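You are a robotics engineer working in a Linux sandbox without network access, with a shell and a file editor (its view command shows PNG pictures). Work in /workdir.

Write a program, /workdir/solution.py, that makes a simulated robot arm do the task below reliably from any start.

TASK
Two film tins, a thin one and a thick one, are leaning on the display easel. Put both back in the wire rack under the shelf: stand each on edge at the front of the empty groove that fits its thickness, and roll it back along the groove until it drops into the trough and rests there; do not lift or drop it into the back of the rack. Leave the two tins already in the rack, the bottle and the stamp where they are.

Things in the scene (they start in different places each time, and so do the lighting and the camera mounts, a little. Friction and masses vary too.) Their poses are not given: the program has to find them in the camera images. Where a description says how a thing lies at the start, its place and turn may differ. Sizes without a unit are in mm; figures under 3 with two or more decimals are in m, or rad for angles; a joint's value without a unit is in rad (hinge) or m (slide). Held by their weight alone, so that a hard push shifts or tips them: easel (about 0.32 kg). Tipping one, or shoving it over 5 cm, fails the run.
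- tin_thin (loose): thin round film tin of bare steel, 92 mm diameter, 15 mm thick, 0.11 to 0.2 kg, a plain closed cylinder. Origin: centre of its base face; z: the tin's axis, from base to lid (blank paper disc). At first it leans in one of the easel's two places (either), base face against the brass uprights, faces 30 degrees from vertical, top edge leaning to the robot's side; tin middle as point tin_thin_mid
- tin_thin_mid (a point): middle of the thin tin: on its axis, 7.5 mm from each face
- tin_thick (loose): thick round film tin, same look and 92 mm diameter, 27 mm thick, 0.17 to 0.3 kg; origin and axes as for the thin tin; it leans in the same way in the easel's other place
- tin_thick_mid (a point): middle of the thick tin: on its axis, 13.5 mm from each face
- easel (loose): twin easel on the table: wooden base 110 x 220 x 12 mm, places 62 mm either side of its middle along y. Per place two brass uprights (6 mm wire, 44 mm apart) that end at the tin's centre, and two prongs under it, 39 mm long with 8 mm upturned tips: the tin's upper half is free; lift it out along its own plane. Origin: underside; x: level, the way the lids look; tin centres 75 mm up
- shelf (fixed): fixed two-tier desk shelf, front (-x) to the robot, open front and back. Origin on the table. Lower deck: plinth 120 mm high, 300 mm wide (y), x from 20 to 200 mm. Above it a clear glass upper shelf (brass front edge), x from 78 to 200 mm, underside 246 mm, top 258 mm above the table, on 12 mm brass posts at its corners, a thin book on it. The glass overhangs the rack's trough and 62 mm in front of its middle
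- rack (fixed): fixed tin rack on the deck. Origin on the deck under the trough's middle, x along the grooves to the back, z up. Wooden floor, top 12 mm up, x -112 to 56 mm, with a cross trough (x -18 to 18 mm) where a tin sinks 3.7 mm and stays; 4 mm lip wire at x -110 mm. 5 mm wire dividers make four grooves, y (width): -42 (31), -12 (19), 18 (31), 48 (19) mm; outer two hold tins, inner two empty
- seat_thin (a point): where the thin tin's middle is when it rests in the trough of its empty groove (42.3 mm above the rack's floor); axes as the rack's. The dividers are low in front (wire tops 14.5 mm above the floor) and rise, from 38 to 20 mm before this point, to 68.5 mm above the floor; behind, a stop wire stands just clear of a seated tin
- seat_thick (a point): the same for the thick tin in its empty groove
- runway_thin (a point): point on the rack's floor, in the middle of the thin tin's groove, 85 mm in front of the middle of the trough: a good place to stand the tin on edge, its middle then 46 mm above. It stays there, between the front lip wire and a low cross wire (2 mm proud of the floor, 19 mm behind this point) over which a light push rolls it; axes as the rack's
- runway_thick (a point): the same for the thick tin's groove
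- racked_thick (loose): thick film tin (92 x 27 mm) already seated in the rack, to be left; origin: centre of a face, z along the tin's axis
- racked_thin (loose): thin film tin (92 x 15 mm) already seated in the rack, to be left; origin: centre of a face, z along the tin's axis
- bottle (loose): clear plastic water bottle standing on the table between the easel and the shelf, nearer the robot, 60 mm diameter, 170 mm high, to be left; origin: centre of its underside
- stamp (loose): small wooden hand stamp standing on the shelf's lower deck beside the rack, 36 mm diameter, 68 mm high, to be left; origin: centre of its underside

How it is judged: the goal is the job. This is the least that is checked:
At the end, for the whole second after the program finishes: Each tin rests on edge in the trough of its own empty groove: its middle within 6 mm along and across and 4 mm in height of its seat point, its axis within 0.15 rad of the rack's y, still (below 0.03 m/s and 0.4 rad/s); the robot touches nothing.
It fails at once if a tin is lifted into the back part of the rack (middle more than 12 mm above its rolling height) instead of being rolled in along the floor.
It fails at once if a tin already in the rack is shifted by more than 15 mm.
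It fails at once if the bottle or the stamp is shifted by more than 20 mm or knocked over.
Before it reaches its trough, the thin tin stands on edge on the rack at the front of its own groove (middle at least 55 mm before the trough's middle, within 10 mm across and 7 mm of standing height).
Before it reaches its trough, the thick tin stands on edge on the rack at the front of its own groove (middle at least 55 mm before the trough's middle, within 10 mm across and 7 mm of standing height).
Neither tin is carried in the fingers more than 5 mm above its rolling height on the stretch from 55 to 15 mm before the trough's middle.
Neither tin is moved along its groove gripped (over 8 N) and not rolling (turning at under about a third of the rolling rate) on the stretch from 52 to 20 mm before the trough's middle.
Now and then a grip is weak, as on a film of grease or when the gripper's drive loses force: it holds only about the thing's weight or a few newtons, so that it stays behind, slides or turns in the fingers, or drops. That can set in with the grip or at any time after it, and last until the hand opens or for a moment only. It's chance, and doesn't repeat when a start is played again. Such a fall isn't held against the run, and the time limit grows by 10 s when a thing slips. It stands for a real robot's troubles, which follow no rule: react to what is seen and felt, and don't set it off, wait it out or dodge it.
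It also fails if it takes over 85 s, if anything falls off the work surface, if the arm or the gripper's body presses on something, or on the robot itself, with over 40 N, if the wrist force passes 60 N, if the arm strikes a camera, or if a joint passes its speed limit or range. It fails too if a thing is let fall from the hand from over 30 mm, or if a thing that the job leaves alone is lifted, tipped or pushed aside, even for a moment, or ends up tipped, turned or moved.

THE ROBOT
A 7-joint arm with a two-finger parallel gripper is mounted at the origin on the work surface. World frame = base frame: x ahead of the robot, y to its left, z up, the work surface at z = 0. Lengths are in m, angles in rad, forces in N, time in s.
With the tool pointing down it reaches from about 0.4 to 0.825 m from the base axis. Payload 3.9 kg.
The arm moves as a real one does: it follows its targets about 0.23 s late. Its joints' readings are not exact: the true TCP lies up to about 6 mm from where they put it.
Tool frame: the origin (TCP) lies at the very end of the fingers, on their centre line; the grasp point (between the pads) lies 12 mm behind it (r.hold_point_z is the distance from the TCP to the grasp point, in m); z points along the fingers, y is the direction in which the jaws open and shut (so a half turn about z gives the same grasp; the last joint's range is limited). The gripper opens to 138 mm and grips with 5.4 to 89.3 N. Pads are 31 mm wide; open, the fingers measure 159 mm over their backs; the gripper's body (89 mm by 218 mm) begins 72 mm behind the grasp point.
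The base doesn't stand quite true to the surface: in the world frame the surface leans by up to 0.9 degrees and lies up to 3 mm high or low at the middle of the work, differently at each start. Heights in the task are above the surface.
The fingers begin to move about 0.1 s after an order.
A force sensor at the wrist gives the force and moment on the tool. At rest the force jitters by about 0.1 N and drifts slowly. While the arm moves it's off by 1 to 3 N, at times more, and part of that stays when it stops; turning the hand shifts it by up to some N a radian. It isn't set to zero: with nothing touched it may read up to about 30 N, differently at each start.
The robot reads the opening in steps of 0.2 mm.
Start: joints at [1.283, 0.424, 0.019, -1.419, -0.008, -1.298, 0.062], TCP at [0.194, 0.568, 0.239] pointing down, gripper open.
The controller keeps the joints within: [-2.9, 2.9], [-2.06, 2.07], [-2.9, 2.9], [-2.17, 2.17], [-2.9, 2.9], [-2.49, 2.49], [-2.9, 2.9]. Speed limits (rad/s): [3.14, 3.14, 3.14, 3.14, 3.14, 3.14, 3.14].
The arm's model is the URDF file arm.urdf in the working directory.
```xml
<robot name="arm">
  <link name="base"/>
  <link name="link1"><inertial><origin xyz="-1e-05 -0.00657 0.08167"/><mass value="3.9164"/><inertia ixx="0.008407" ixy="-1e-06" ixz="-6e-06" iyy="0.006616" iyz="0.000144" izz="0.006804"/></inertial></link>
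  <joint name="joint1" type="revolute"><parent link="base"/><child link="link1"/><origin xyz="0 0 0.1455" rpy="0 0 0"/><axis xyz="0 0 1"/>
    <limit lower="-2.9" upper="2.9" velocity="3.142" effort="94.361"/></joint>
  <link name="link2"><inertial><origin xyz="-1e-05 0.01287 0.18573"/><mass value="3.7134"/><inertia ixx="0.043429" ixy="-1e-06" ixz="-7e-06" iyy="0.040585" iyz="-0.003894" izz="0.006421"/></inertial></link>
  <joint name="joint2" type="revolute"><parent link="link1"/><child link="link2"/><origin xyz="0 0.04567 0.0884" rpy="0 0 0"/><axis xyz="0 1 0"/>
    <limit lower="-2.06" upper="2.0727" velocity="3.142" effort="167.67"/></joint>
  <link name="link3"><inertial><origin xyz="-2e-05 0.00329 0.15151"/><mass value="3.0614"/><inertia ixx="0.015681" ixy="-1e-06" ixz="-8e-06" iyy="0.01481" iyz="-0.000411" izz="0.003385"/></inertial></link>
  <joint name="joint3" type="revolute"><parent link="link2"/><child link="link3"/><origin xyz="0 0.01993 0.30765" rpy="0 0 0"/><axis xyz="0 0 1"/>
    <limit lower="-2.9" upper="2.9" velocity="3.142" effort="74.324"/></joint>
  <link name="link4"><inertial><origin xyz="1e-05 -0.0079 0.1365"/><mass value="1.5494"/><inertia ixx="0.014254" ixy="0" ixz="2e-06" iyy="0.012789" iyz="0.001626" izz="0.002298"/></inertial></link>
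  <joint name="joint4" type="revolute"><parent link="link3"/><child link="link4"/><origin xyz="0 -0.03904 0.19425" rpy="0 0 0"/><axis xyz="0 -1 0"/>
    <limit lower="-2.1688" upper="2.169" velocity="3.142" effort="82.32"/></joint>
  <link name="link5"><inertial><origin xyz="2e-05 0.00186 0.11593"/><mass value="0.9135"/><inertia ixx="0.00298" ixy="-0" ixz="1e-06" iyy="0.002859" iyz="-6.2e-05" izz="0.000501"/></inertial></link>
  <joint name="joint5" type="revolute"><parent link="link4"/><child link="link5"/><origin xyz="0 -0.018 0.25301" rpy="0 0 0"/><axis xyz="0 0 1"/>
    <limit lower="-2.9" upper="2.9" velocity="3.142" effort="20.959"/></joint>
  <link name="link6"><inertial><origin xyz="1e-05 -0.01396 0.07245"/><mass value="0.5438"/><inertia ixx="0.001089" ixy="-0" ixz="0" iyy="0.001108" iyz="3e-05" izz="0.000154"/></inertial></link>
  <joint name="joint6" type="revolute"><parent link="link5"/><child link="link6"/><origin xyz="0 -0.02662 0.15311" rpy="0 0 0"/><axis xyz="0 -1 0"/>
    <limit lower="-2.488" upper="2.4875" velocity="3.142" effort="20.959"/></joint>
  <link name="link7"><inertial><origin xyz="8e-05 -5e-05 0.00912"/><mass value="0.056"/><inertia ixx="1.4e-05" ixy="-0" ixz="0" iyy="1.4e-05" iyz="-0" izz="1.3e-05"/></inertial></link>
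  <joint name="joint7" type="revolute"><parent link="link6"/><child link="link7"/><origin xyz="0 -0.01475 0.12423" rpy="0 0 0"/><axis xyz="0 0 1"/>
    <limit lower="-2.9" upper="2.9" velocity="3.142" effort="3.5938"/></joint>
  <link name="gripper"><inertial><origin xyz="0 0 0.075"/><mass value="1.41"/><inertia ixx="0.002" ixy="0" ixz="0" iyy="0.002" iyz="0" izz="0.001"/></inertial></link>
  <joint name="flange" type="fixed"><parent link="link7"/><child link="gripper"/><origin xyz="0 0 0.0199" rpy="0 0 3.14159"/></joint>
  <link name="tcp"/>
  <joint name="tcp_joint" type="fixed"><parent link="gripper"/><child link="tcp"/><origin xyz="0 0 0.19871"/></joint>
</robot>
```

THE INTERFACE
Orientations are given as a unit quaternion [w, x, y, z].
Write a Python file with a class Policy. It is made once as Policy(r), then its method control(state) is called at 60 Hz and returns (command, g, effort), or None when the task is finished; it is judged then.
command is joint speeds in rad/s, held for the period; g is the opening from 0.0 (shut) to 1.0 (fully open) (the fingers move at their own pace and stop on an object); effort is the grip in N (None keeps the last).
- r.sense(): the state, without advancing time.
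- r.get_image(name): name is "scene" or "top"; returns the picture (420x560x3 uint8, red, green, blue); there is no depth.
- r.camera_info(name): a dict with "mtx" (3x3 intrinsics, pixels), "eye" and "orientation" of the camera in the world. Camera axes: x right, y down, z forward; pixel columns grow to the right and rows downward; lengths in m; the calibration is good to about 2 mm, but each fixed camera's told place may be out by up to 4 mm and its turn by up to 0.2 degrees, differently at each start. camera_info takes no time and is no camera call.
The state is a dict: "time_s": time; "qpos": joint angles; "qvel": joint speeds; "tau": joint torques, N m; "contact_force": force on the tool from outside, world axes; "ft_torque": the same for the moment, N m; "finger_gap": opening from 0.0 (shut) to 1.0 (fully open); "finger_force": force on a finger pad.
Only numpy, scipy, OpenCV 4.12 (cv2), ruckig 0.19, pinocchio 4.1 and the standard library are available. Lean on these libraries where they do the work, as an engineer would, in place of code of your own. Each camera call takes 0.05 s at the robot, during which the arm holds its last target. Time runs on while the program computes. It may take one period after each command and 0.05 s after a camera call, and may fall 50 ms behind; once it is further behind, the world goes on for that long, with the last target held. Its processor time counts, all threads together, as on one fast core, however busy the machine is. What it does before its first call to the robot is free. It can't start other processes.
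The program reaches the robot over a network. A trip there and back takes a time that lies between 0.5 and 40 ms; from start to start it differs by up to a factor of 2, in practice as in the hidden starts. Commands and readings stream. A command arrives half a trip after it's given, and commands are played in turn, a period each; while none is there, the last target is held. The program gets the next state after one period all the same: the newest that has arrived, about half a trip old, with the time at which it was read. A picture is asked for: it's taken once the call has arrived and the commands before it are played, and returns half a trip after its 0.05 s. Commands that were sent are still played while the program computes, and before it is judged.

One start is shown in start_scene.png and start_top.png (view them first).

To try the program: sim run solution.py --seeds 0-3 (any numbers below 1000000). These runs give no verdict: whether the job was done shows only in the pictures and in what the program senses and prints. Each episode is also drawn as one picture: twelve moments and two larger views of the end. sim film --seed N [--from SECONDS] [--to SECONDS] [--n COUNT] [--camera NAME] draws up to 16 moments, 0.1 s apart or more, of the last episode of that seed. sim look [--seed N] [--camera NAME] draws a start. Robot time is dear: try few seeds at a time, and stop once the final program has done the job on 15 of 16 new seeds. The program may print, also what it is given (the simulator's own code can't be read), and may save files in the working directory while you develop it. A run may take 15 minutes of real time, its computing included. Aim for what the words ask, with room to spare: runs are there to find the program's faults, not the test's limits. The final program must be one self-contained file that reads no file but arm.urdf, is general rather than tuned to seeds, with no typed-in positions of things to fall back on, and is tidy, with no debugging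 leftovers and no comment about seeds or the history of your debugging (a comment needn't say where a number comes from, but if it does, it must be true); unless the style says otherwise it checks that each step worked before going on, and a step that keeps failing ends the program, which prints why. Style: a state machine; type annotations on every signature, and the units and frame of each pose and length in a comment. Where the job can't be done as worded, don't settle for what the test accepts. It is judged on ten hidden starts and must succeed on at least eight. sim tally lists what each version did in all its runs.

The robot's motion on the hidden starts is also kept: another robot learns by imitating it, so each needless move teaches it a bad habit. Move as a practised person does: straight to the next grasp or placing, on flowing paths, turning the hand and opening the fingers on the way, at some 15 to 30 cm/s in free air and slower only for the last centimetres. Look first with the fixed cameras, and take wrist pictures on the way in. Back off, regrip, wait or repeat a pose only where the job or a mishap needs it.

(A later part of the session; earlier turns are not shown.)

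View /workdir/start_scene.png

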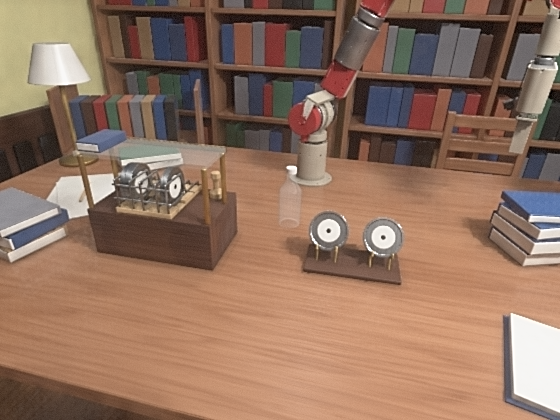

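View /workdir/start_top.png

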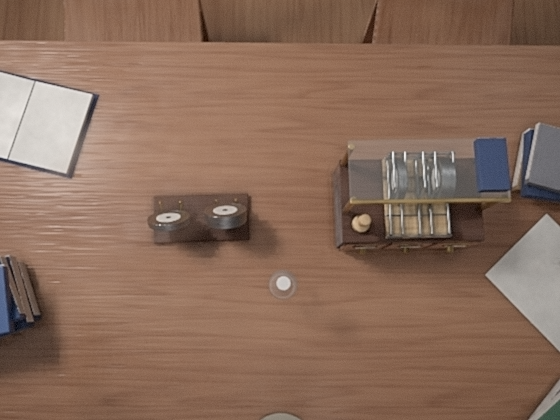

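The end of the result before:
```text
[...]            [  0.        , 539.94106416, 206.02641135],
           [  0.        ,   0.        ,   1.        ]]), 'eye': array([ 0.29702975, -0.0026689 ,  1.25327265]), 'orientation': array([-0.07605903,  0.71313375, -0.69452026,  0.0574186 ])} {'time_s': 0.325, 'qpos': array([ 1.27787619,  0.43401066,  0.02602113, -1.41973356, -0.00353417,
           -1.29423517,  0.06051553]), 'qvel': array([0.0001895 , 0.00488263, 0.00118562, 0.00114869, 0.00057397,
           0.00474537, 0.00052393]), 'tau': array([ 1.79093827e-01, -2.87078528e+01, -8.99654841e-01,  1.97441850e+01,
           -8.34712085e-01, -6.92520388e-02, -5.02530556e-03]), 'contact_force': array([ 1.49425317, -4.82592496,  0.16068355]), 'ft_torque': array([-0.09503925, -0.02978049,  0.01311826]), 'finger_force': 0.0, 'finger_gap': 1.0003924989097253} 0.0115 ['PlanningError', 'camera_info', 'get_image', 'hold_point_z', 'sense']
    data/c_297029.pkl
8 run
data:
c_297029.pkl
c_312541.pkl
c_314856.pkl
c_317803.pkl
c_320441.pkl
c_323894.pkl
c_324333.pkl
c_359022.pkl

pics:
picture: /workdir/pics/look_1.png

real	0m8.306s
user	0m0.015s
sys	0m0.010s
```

```bash
cd /workdir; i=0; for k in 323894 324333 314856 312541 320441 317803 359022 297029; do mv data/c_$k.pkl data/s$i.pkl; i=$((i+1)); done
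cat > dev/v.py <<'E'
import pickle,cv2,numpy as np
D=[pickle.load(open(f'data/s{i}.pkl','rb')) for i in range(8)]
def w(n,im): cv2.imwrite(n,im[...,::-1])
w('pics/a.png',np.vstack([np.hstack([cv2.resize(d['top'][0][90:330,40:540],None,fx=2,fy=2,interpolation=cv2.INTER_CUBIC) for d in D[i:i+2]]) for i in range(0,8,2)]))
w('pics/b.png',np.vstack([np.hstack([cv2.resize(d['scene'][0][100:320,20:520],None,fx=2,fy=2,interpolation=cv2.INTER_CUBIC) for d in D[i:i+2]]) for i in range(0,8,2)]))
d=D[0]
print(np.std(d['top'][0].astype(float)-d['top'][1]))
z=lambda im,x,y,W,H,k:cv2.resize(im[y:y+H,x:x+W],None,fx=k,fy=k,interpolation=cv2.INTER_CUBIC)
w('pics/c.png',np.vstack([np.hstack([z(d['top'][0],140,160,120,110,8),z(d['top'][0],360,140,120,110,8)]),np.hstack([z(d['scene'][0],295,185,120,110,8),z(d['scene'][0],100,130,120,110,8)])]))
E
python3 dev/v.py; python3 -c "import mujoco"; pip list 2>/dev/null
```

View /workdir/pics/a.png

View /workdir/pics/b.png

View /workdir/pics/c.png

```text
3.0858931618345258
```

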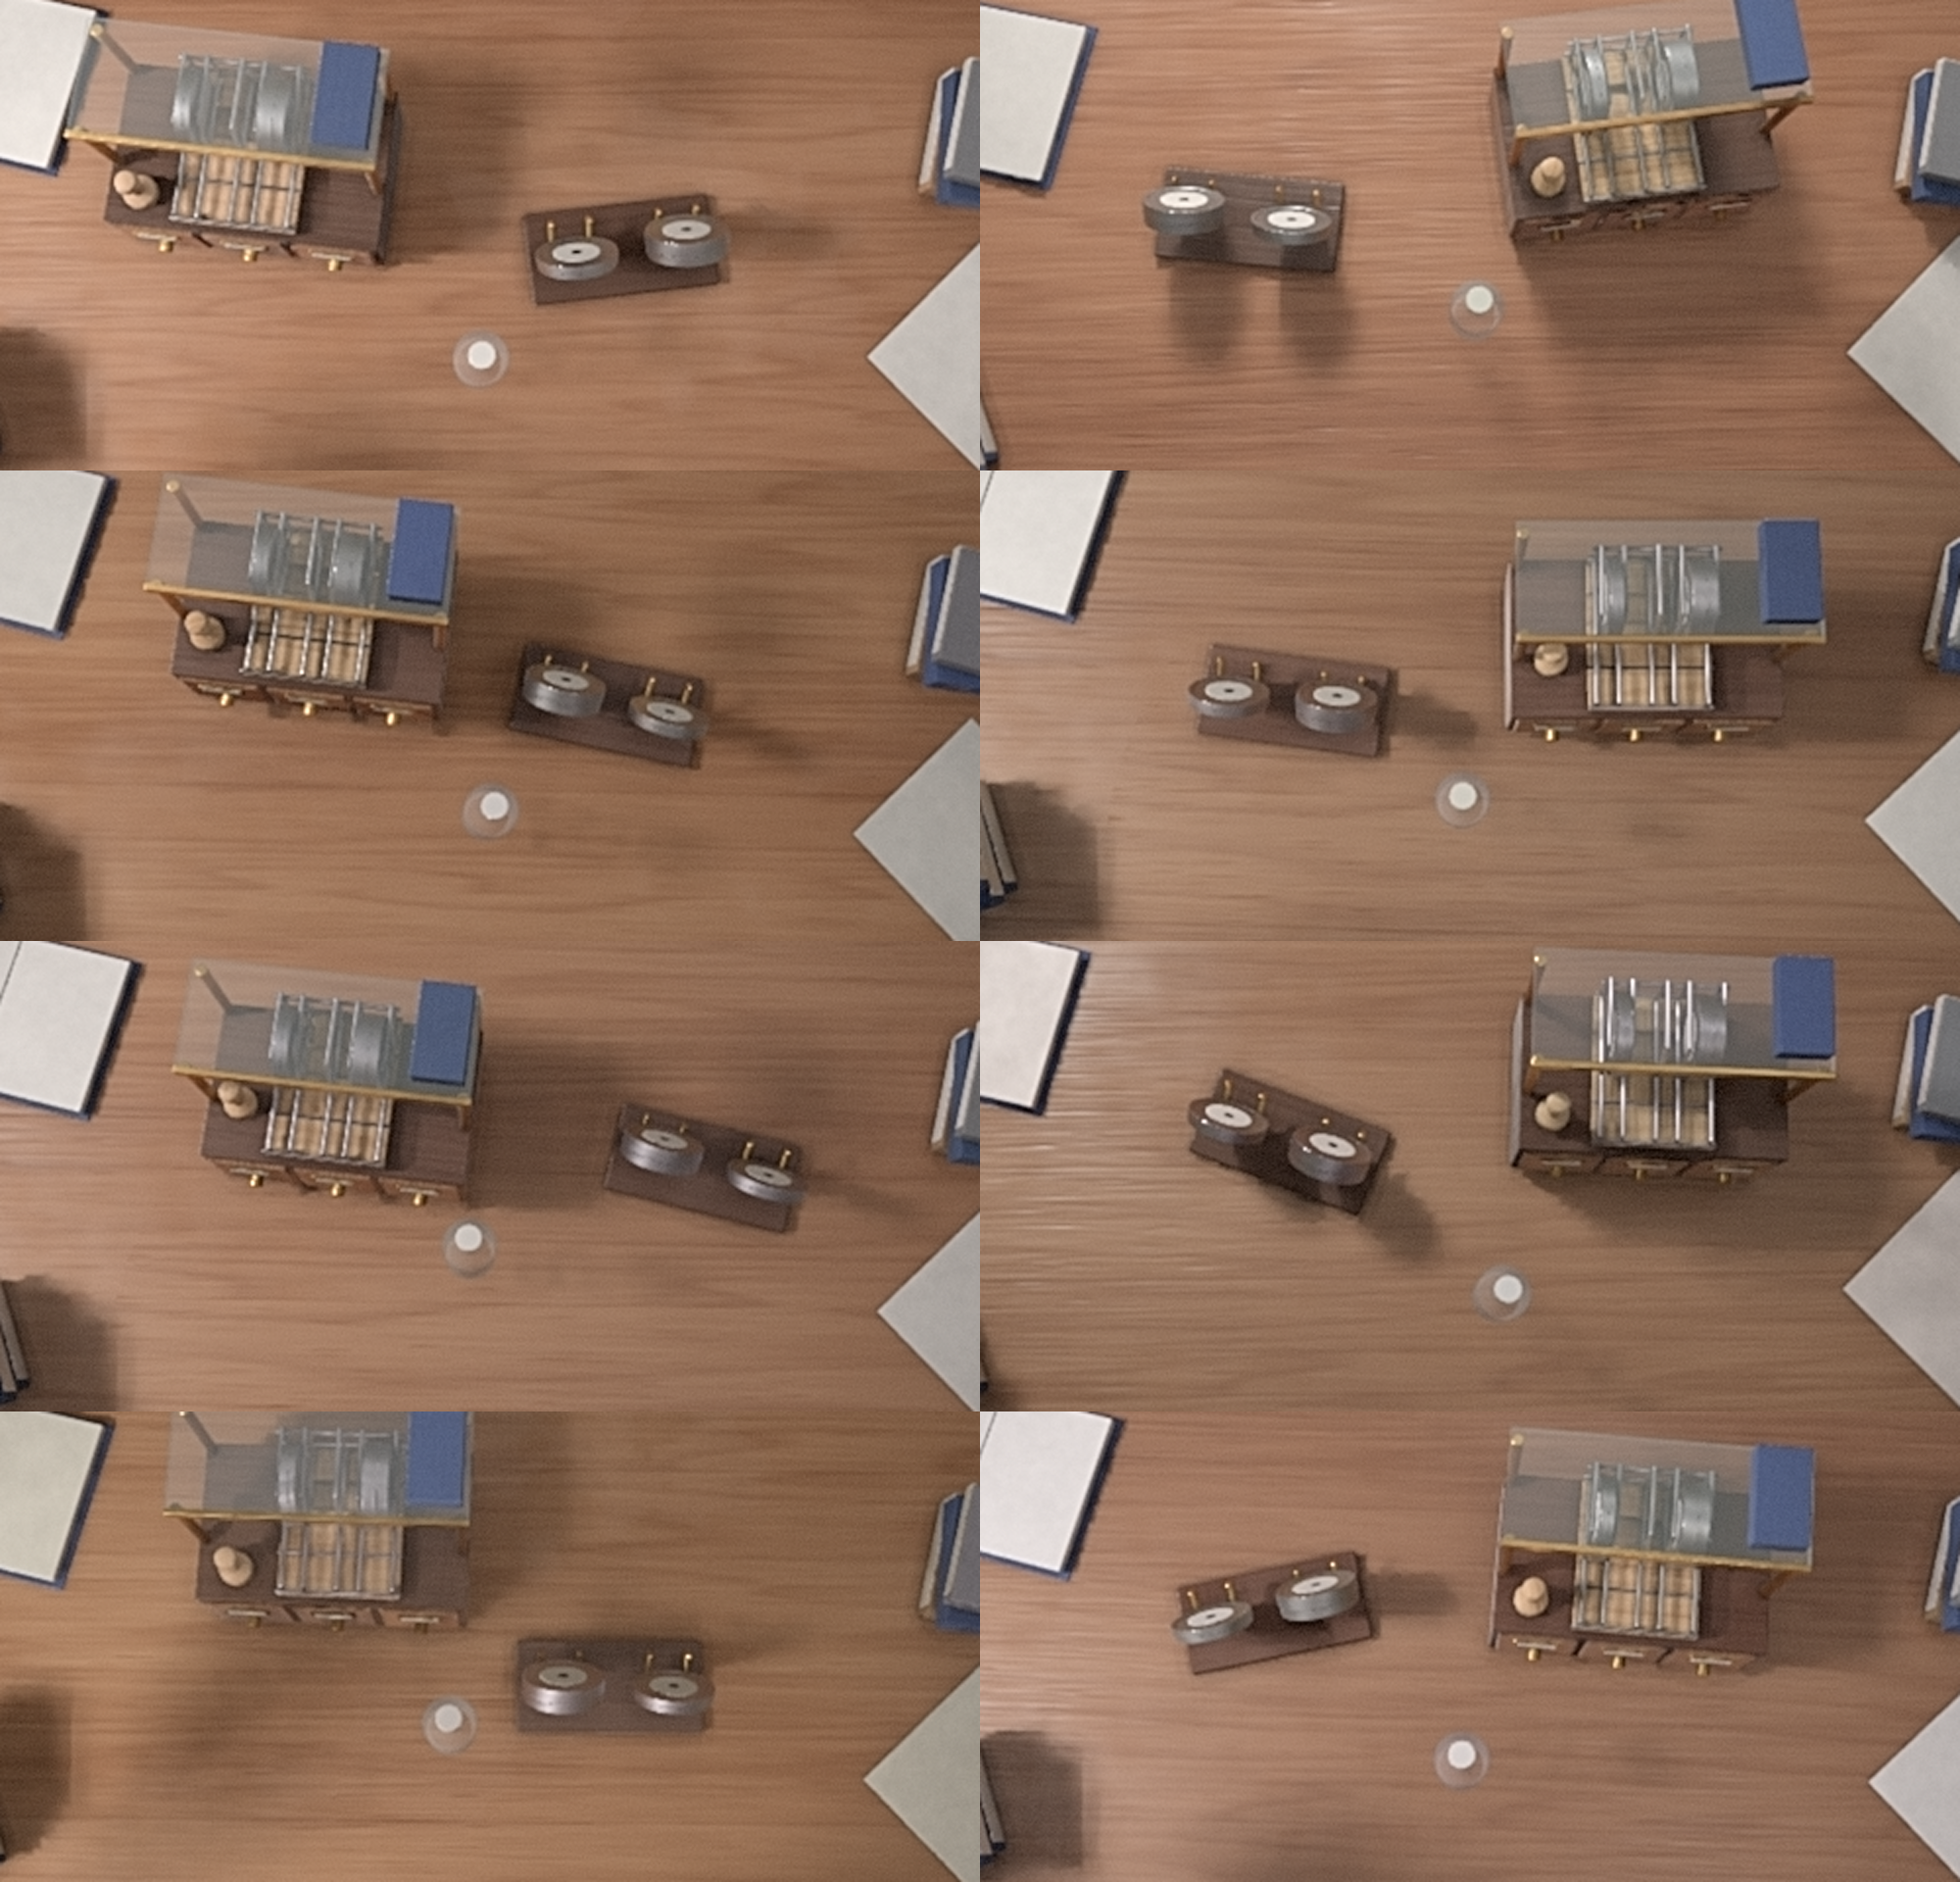

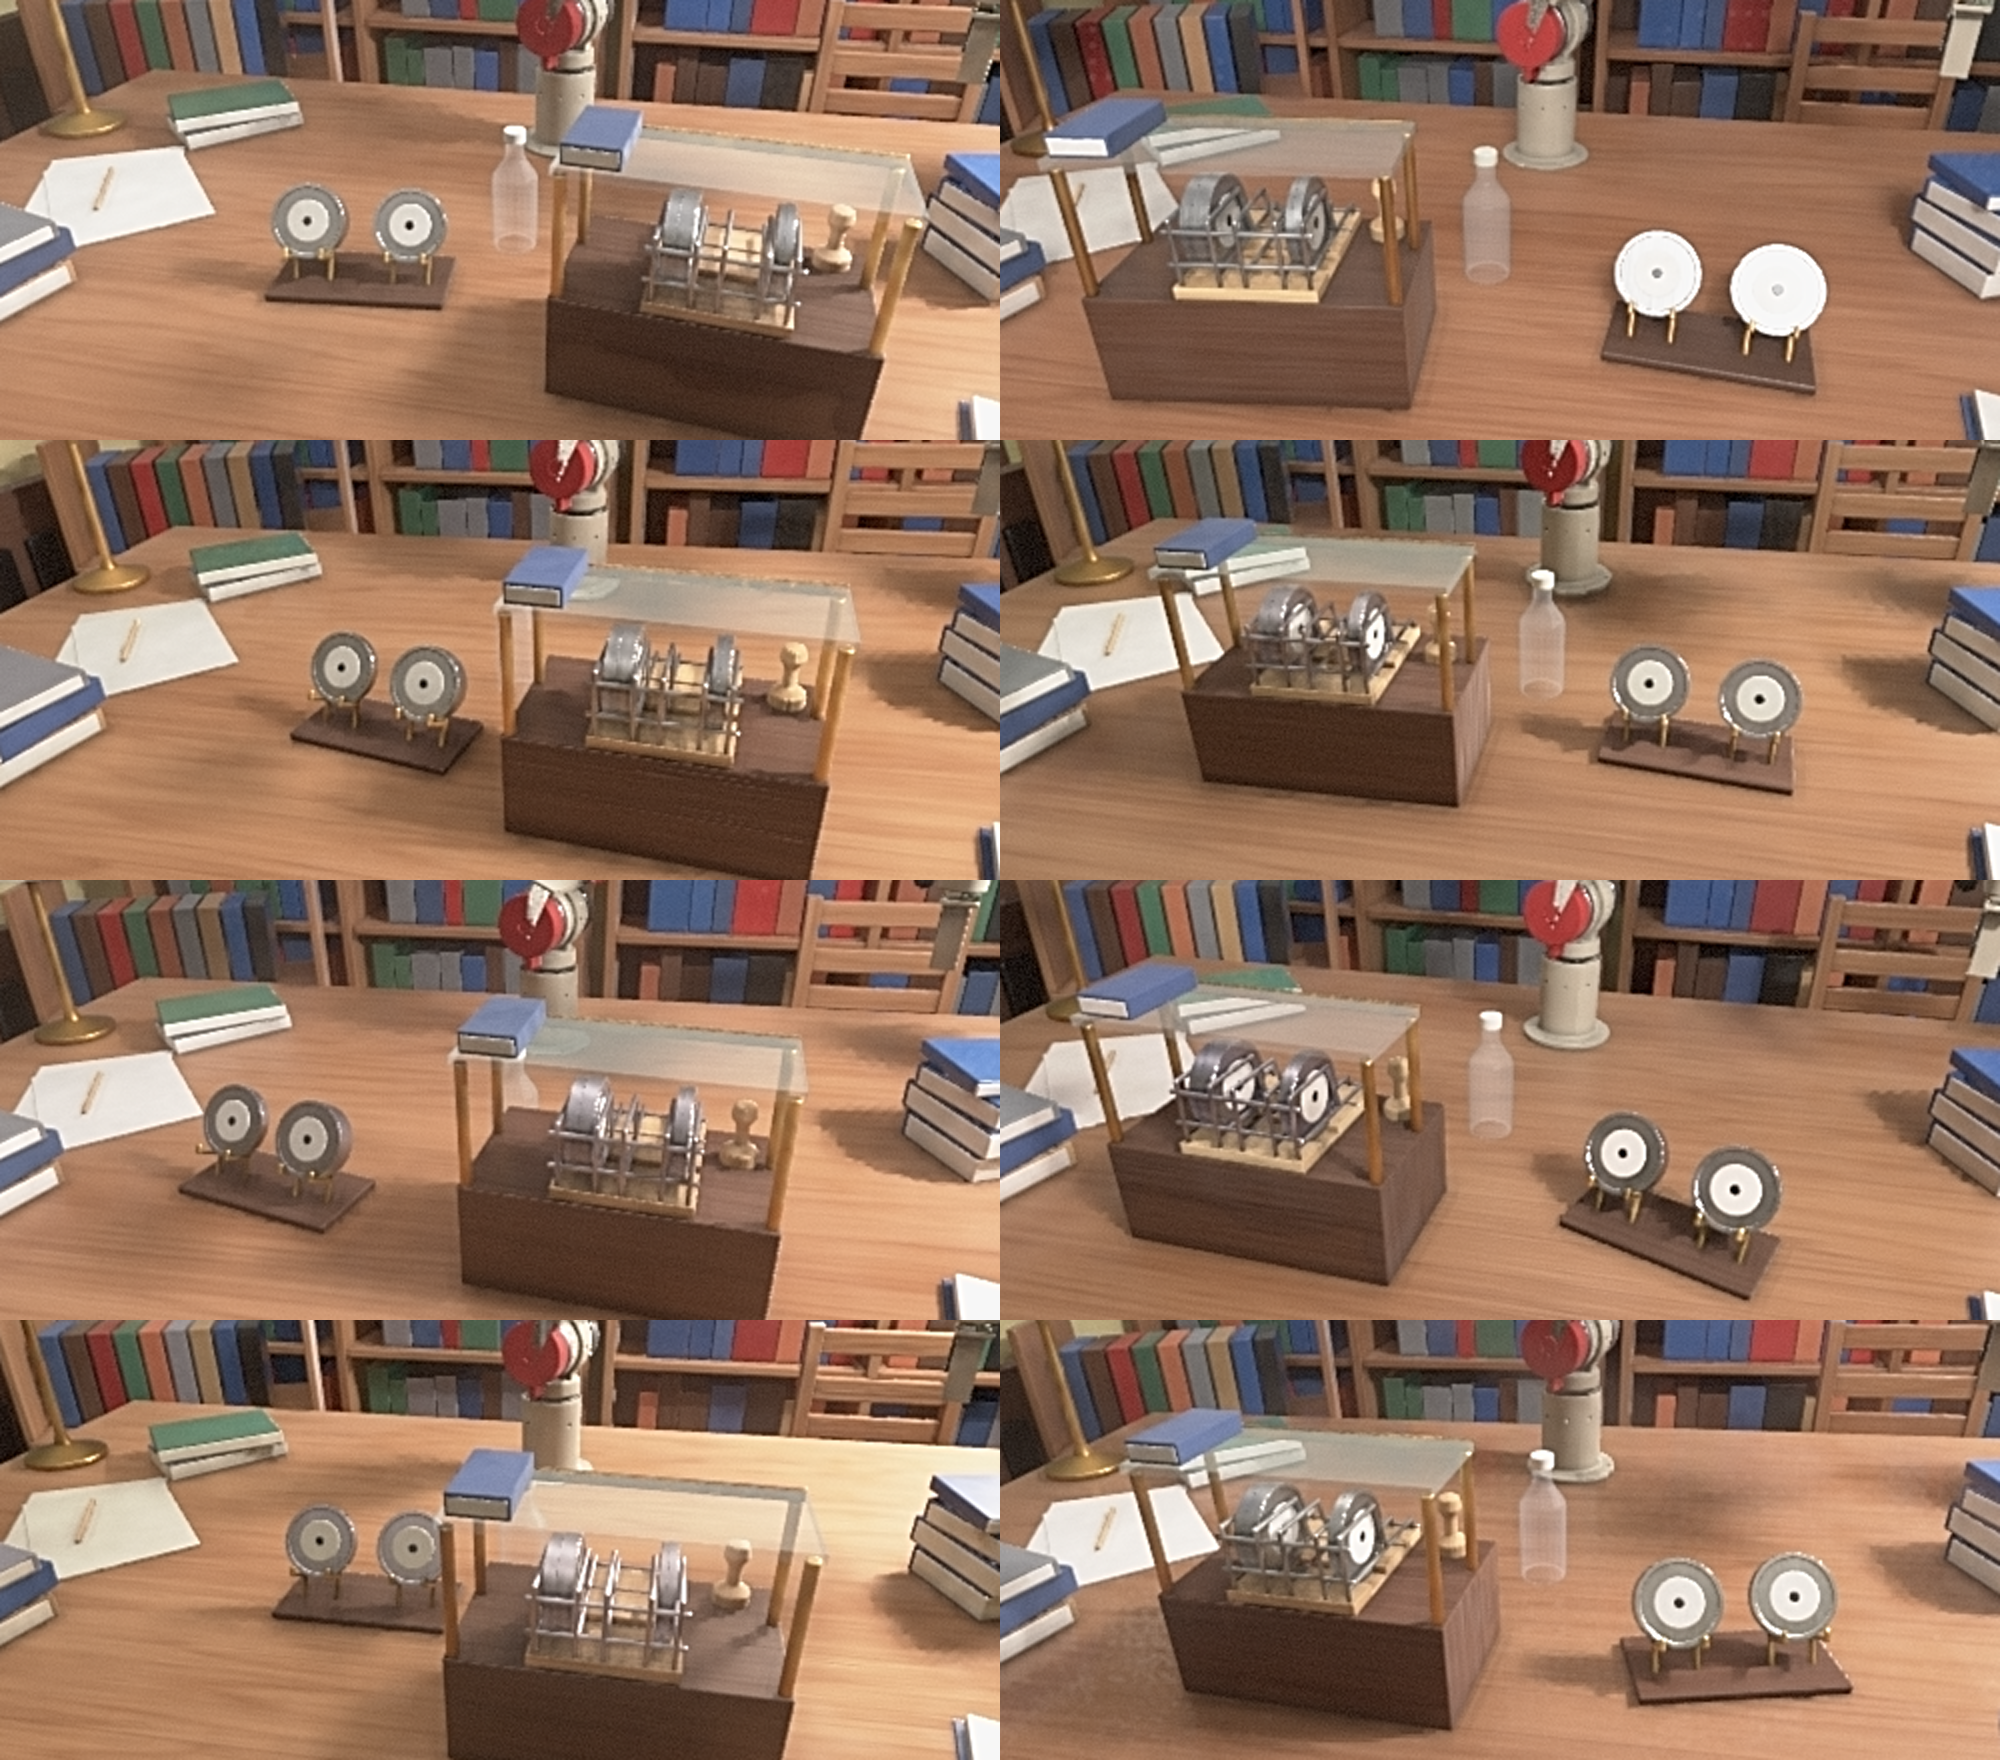

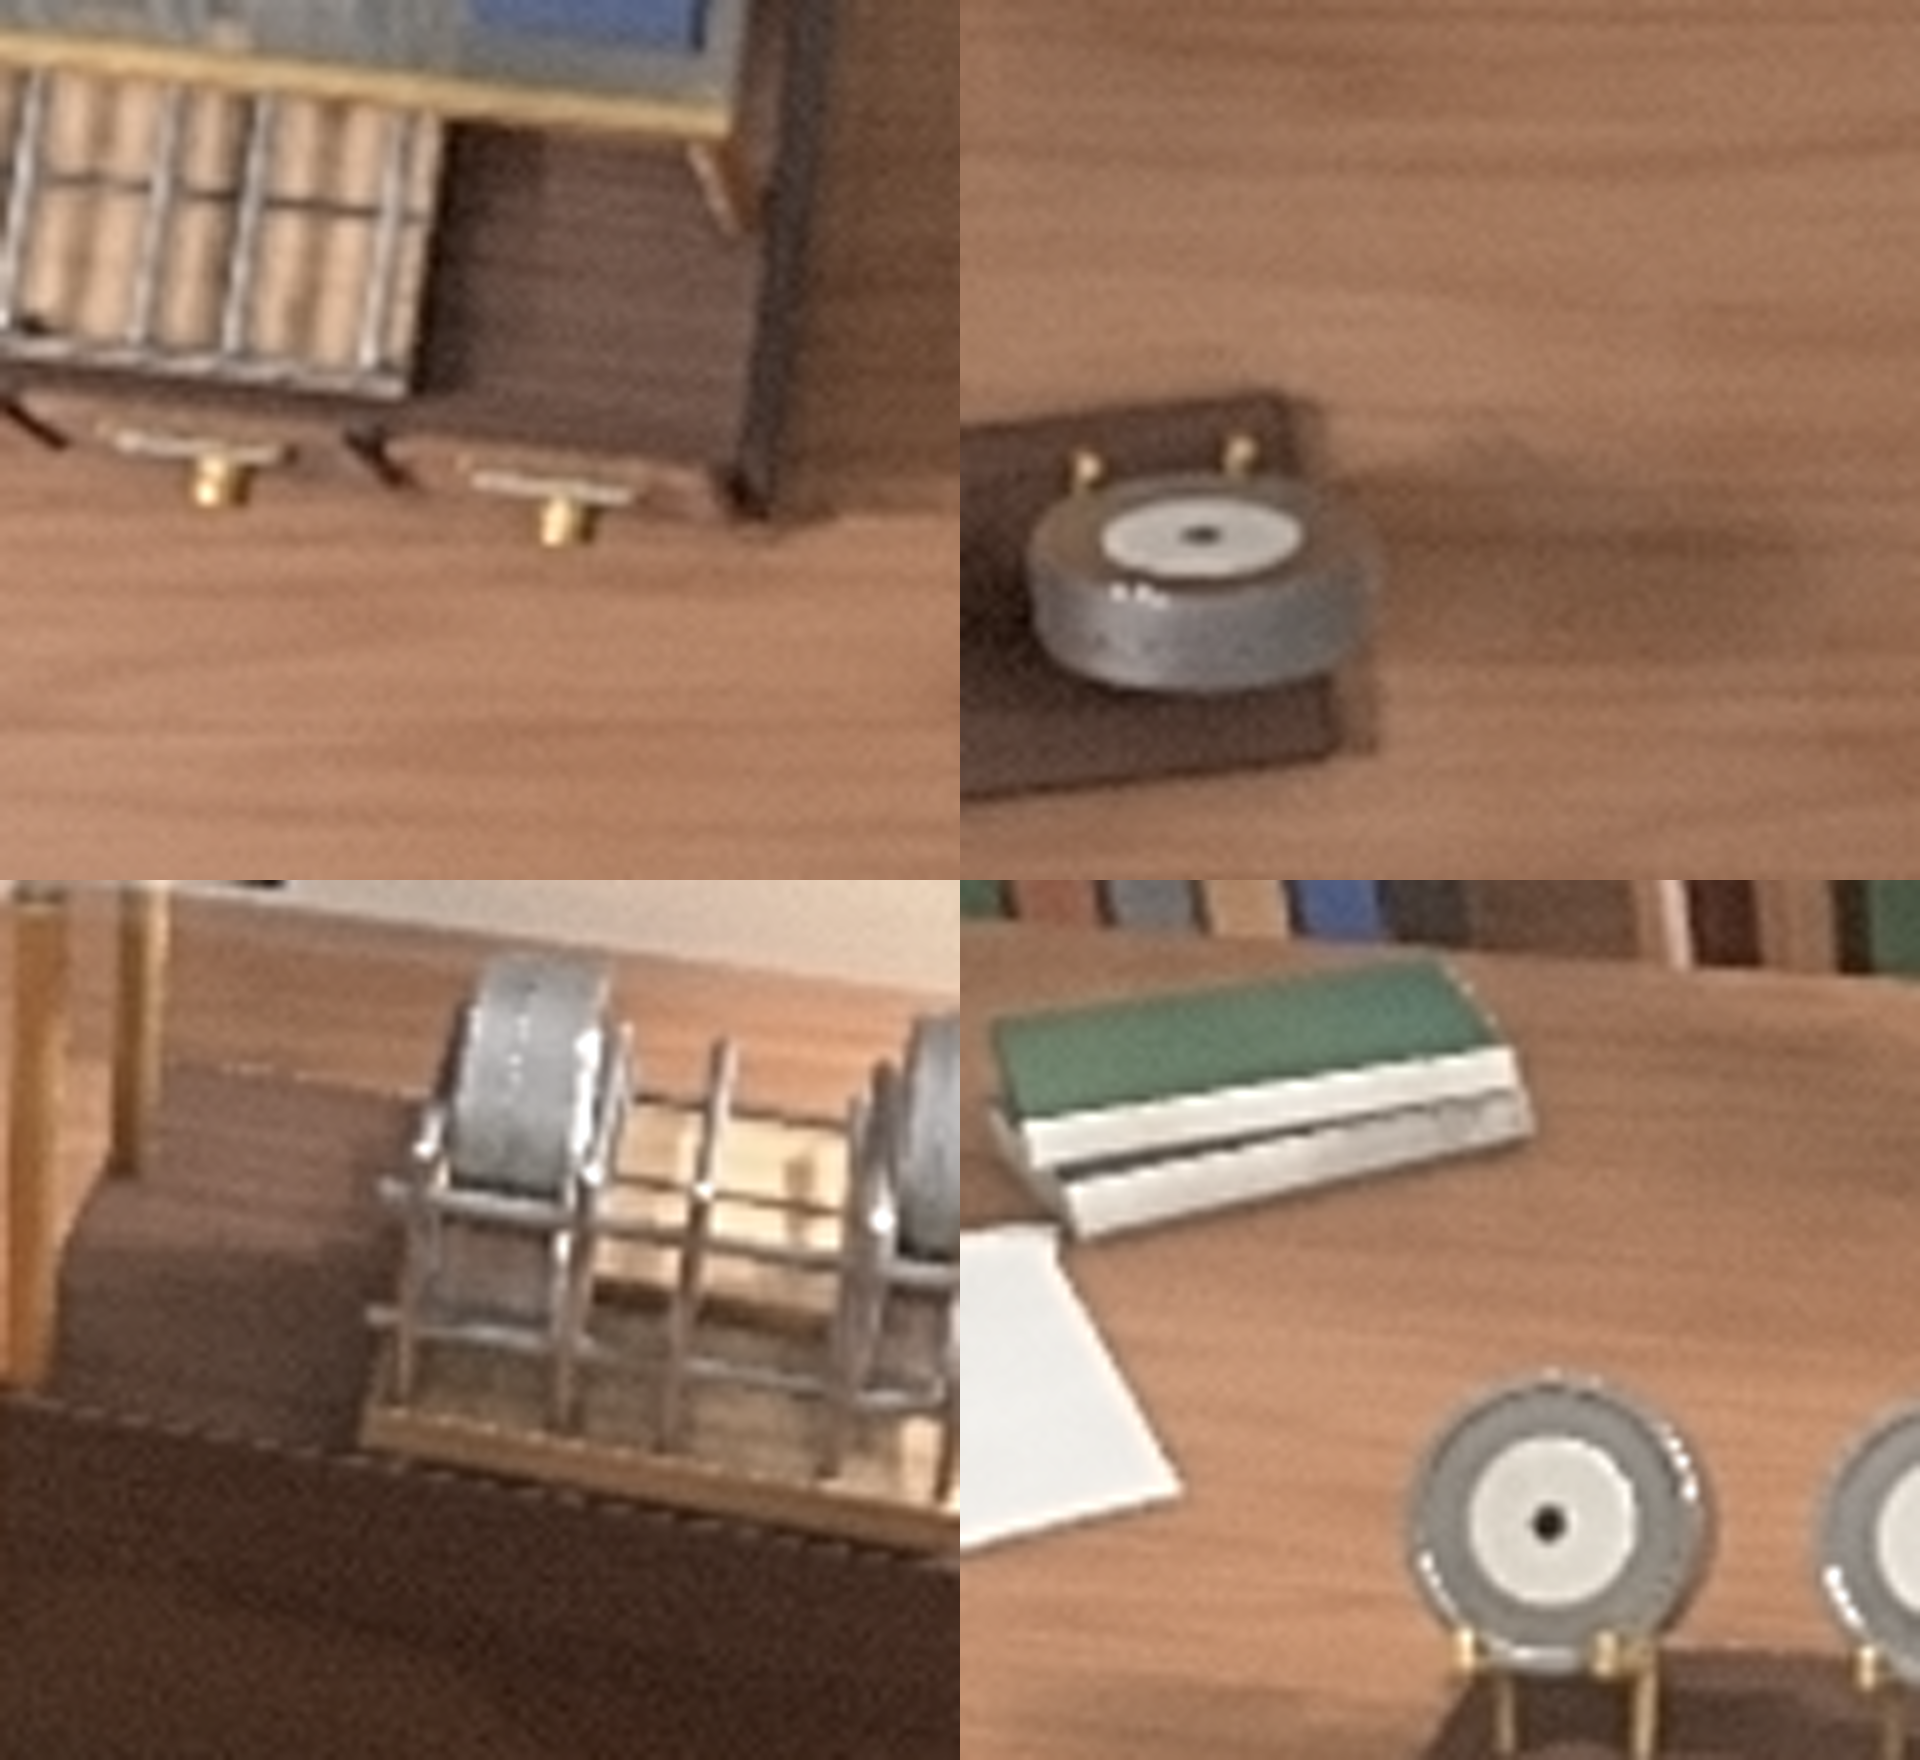

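```bash
cd /workdir; cat > dev/v2.py <<'E'
import pickle,cv2,numpy as np
from scipy.spatial.transform import Rotation as Ro
D=[pickle.load(open(f'data/s{i}.pkl','rb')) for i in range(8)]
px=[(160,204),(377,190),(196,196),(380,211),(206,202),(382,194),(213,184),(374,203)]
rows=[]
for d,p in zip(D,px):
    i=d['top_i'];R=Ro.from_quat(i['orientation'],scalar_first=True).as_matrix()
    r=R@np.linalg.solve(i['mtx'],[*p,1]);P=i['eye']+r*(0.135-i['eye'][2])/r[2];print(P)
    im=np.mean(d['top'],0).astype(np.float32)[p[1]-95:p[1]+15,p[0]-55:p[0]+55]
    s=im.sum(2)+10
    a=(im[...,0]-im[...,2])/s; y=(2*im[...,1]-im[...,0]-im[...,2])/s
    g=lambda v:np.repeat(np.clip(v,0,255)[...,None],3,2)
    rows.append(np.vstack([im,g(255-a*900),g(128+y*1200)]))
cv2.imwrite('pics/a.png',cv2.resize(np.hstack([rows[k] for k in (0,1,3,5)]),None,fx=4,fy=4,interpolation=cv2.INTER_CUBIC)[...,::-1])
E
python3 dev/v2.py
```

View /workdir/pics/a.png

```text
[0.52204522 0.25011264 0.135     ]
[ 0.54631381 -0.19714627  0.135     ]
[0.53642474 0.17994798 0.135     ]
[ 0.4887154  -0.18655487  0.135     ]
[0.5264274  0.17731561 0.135     ]
[ 0.52901861 -0.21536172  0.135     ]
[0.56799737 0.14063845 0.135     ]
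[ 0.52208947 -0.17592929  0.135     ]
[ WARN:0@0.689] global loadsave.cpp:1063 imwrite_ Unsupported depth image for selected encoder is fallbacked to CV_8U.
```

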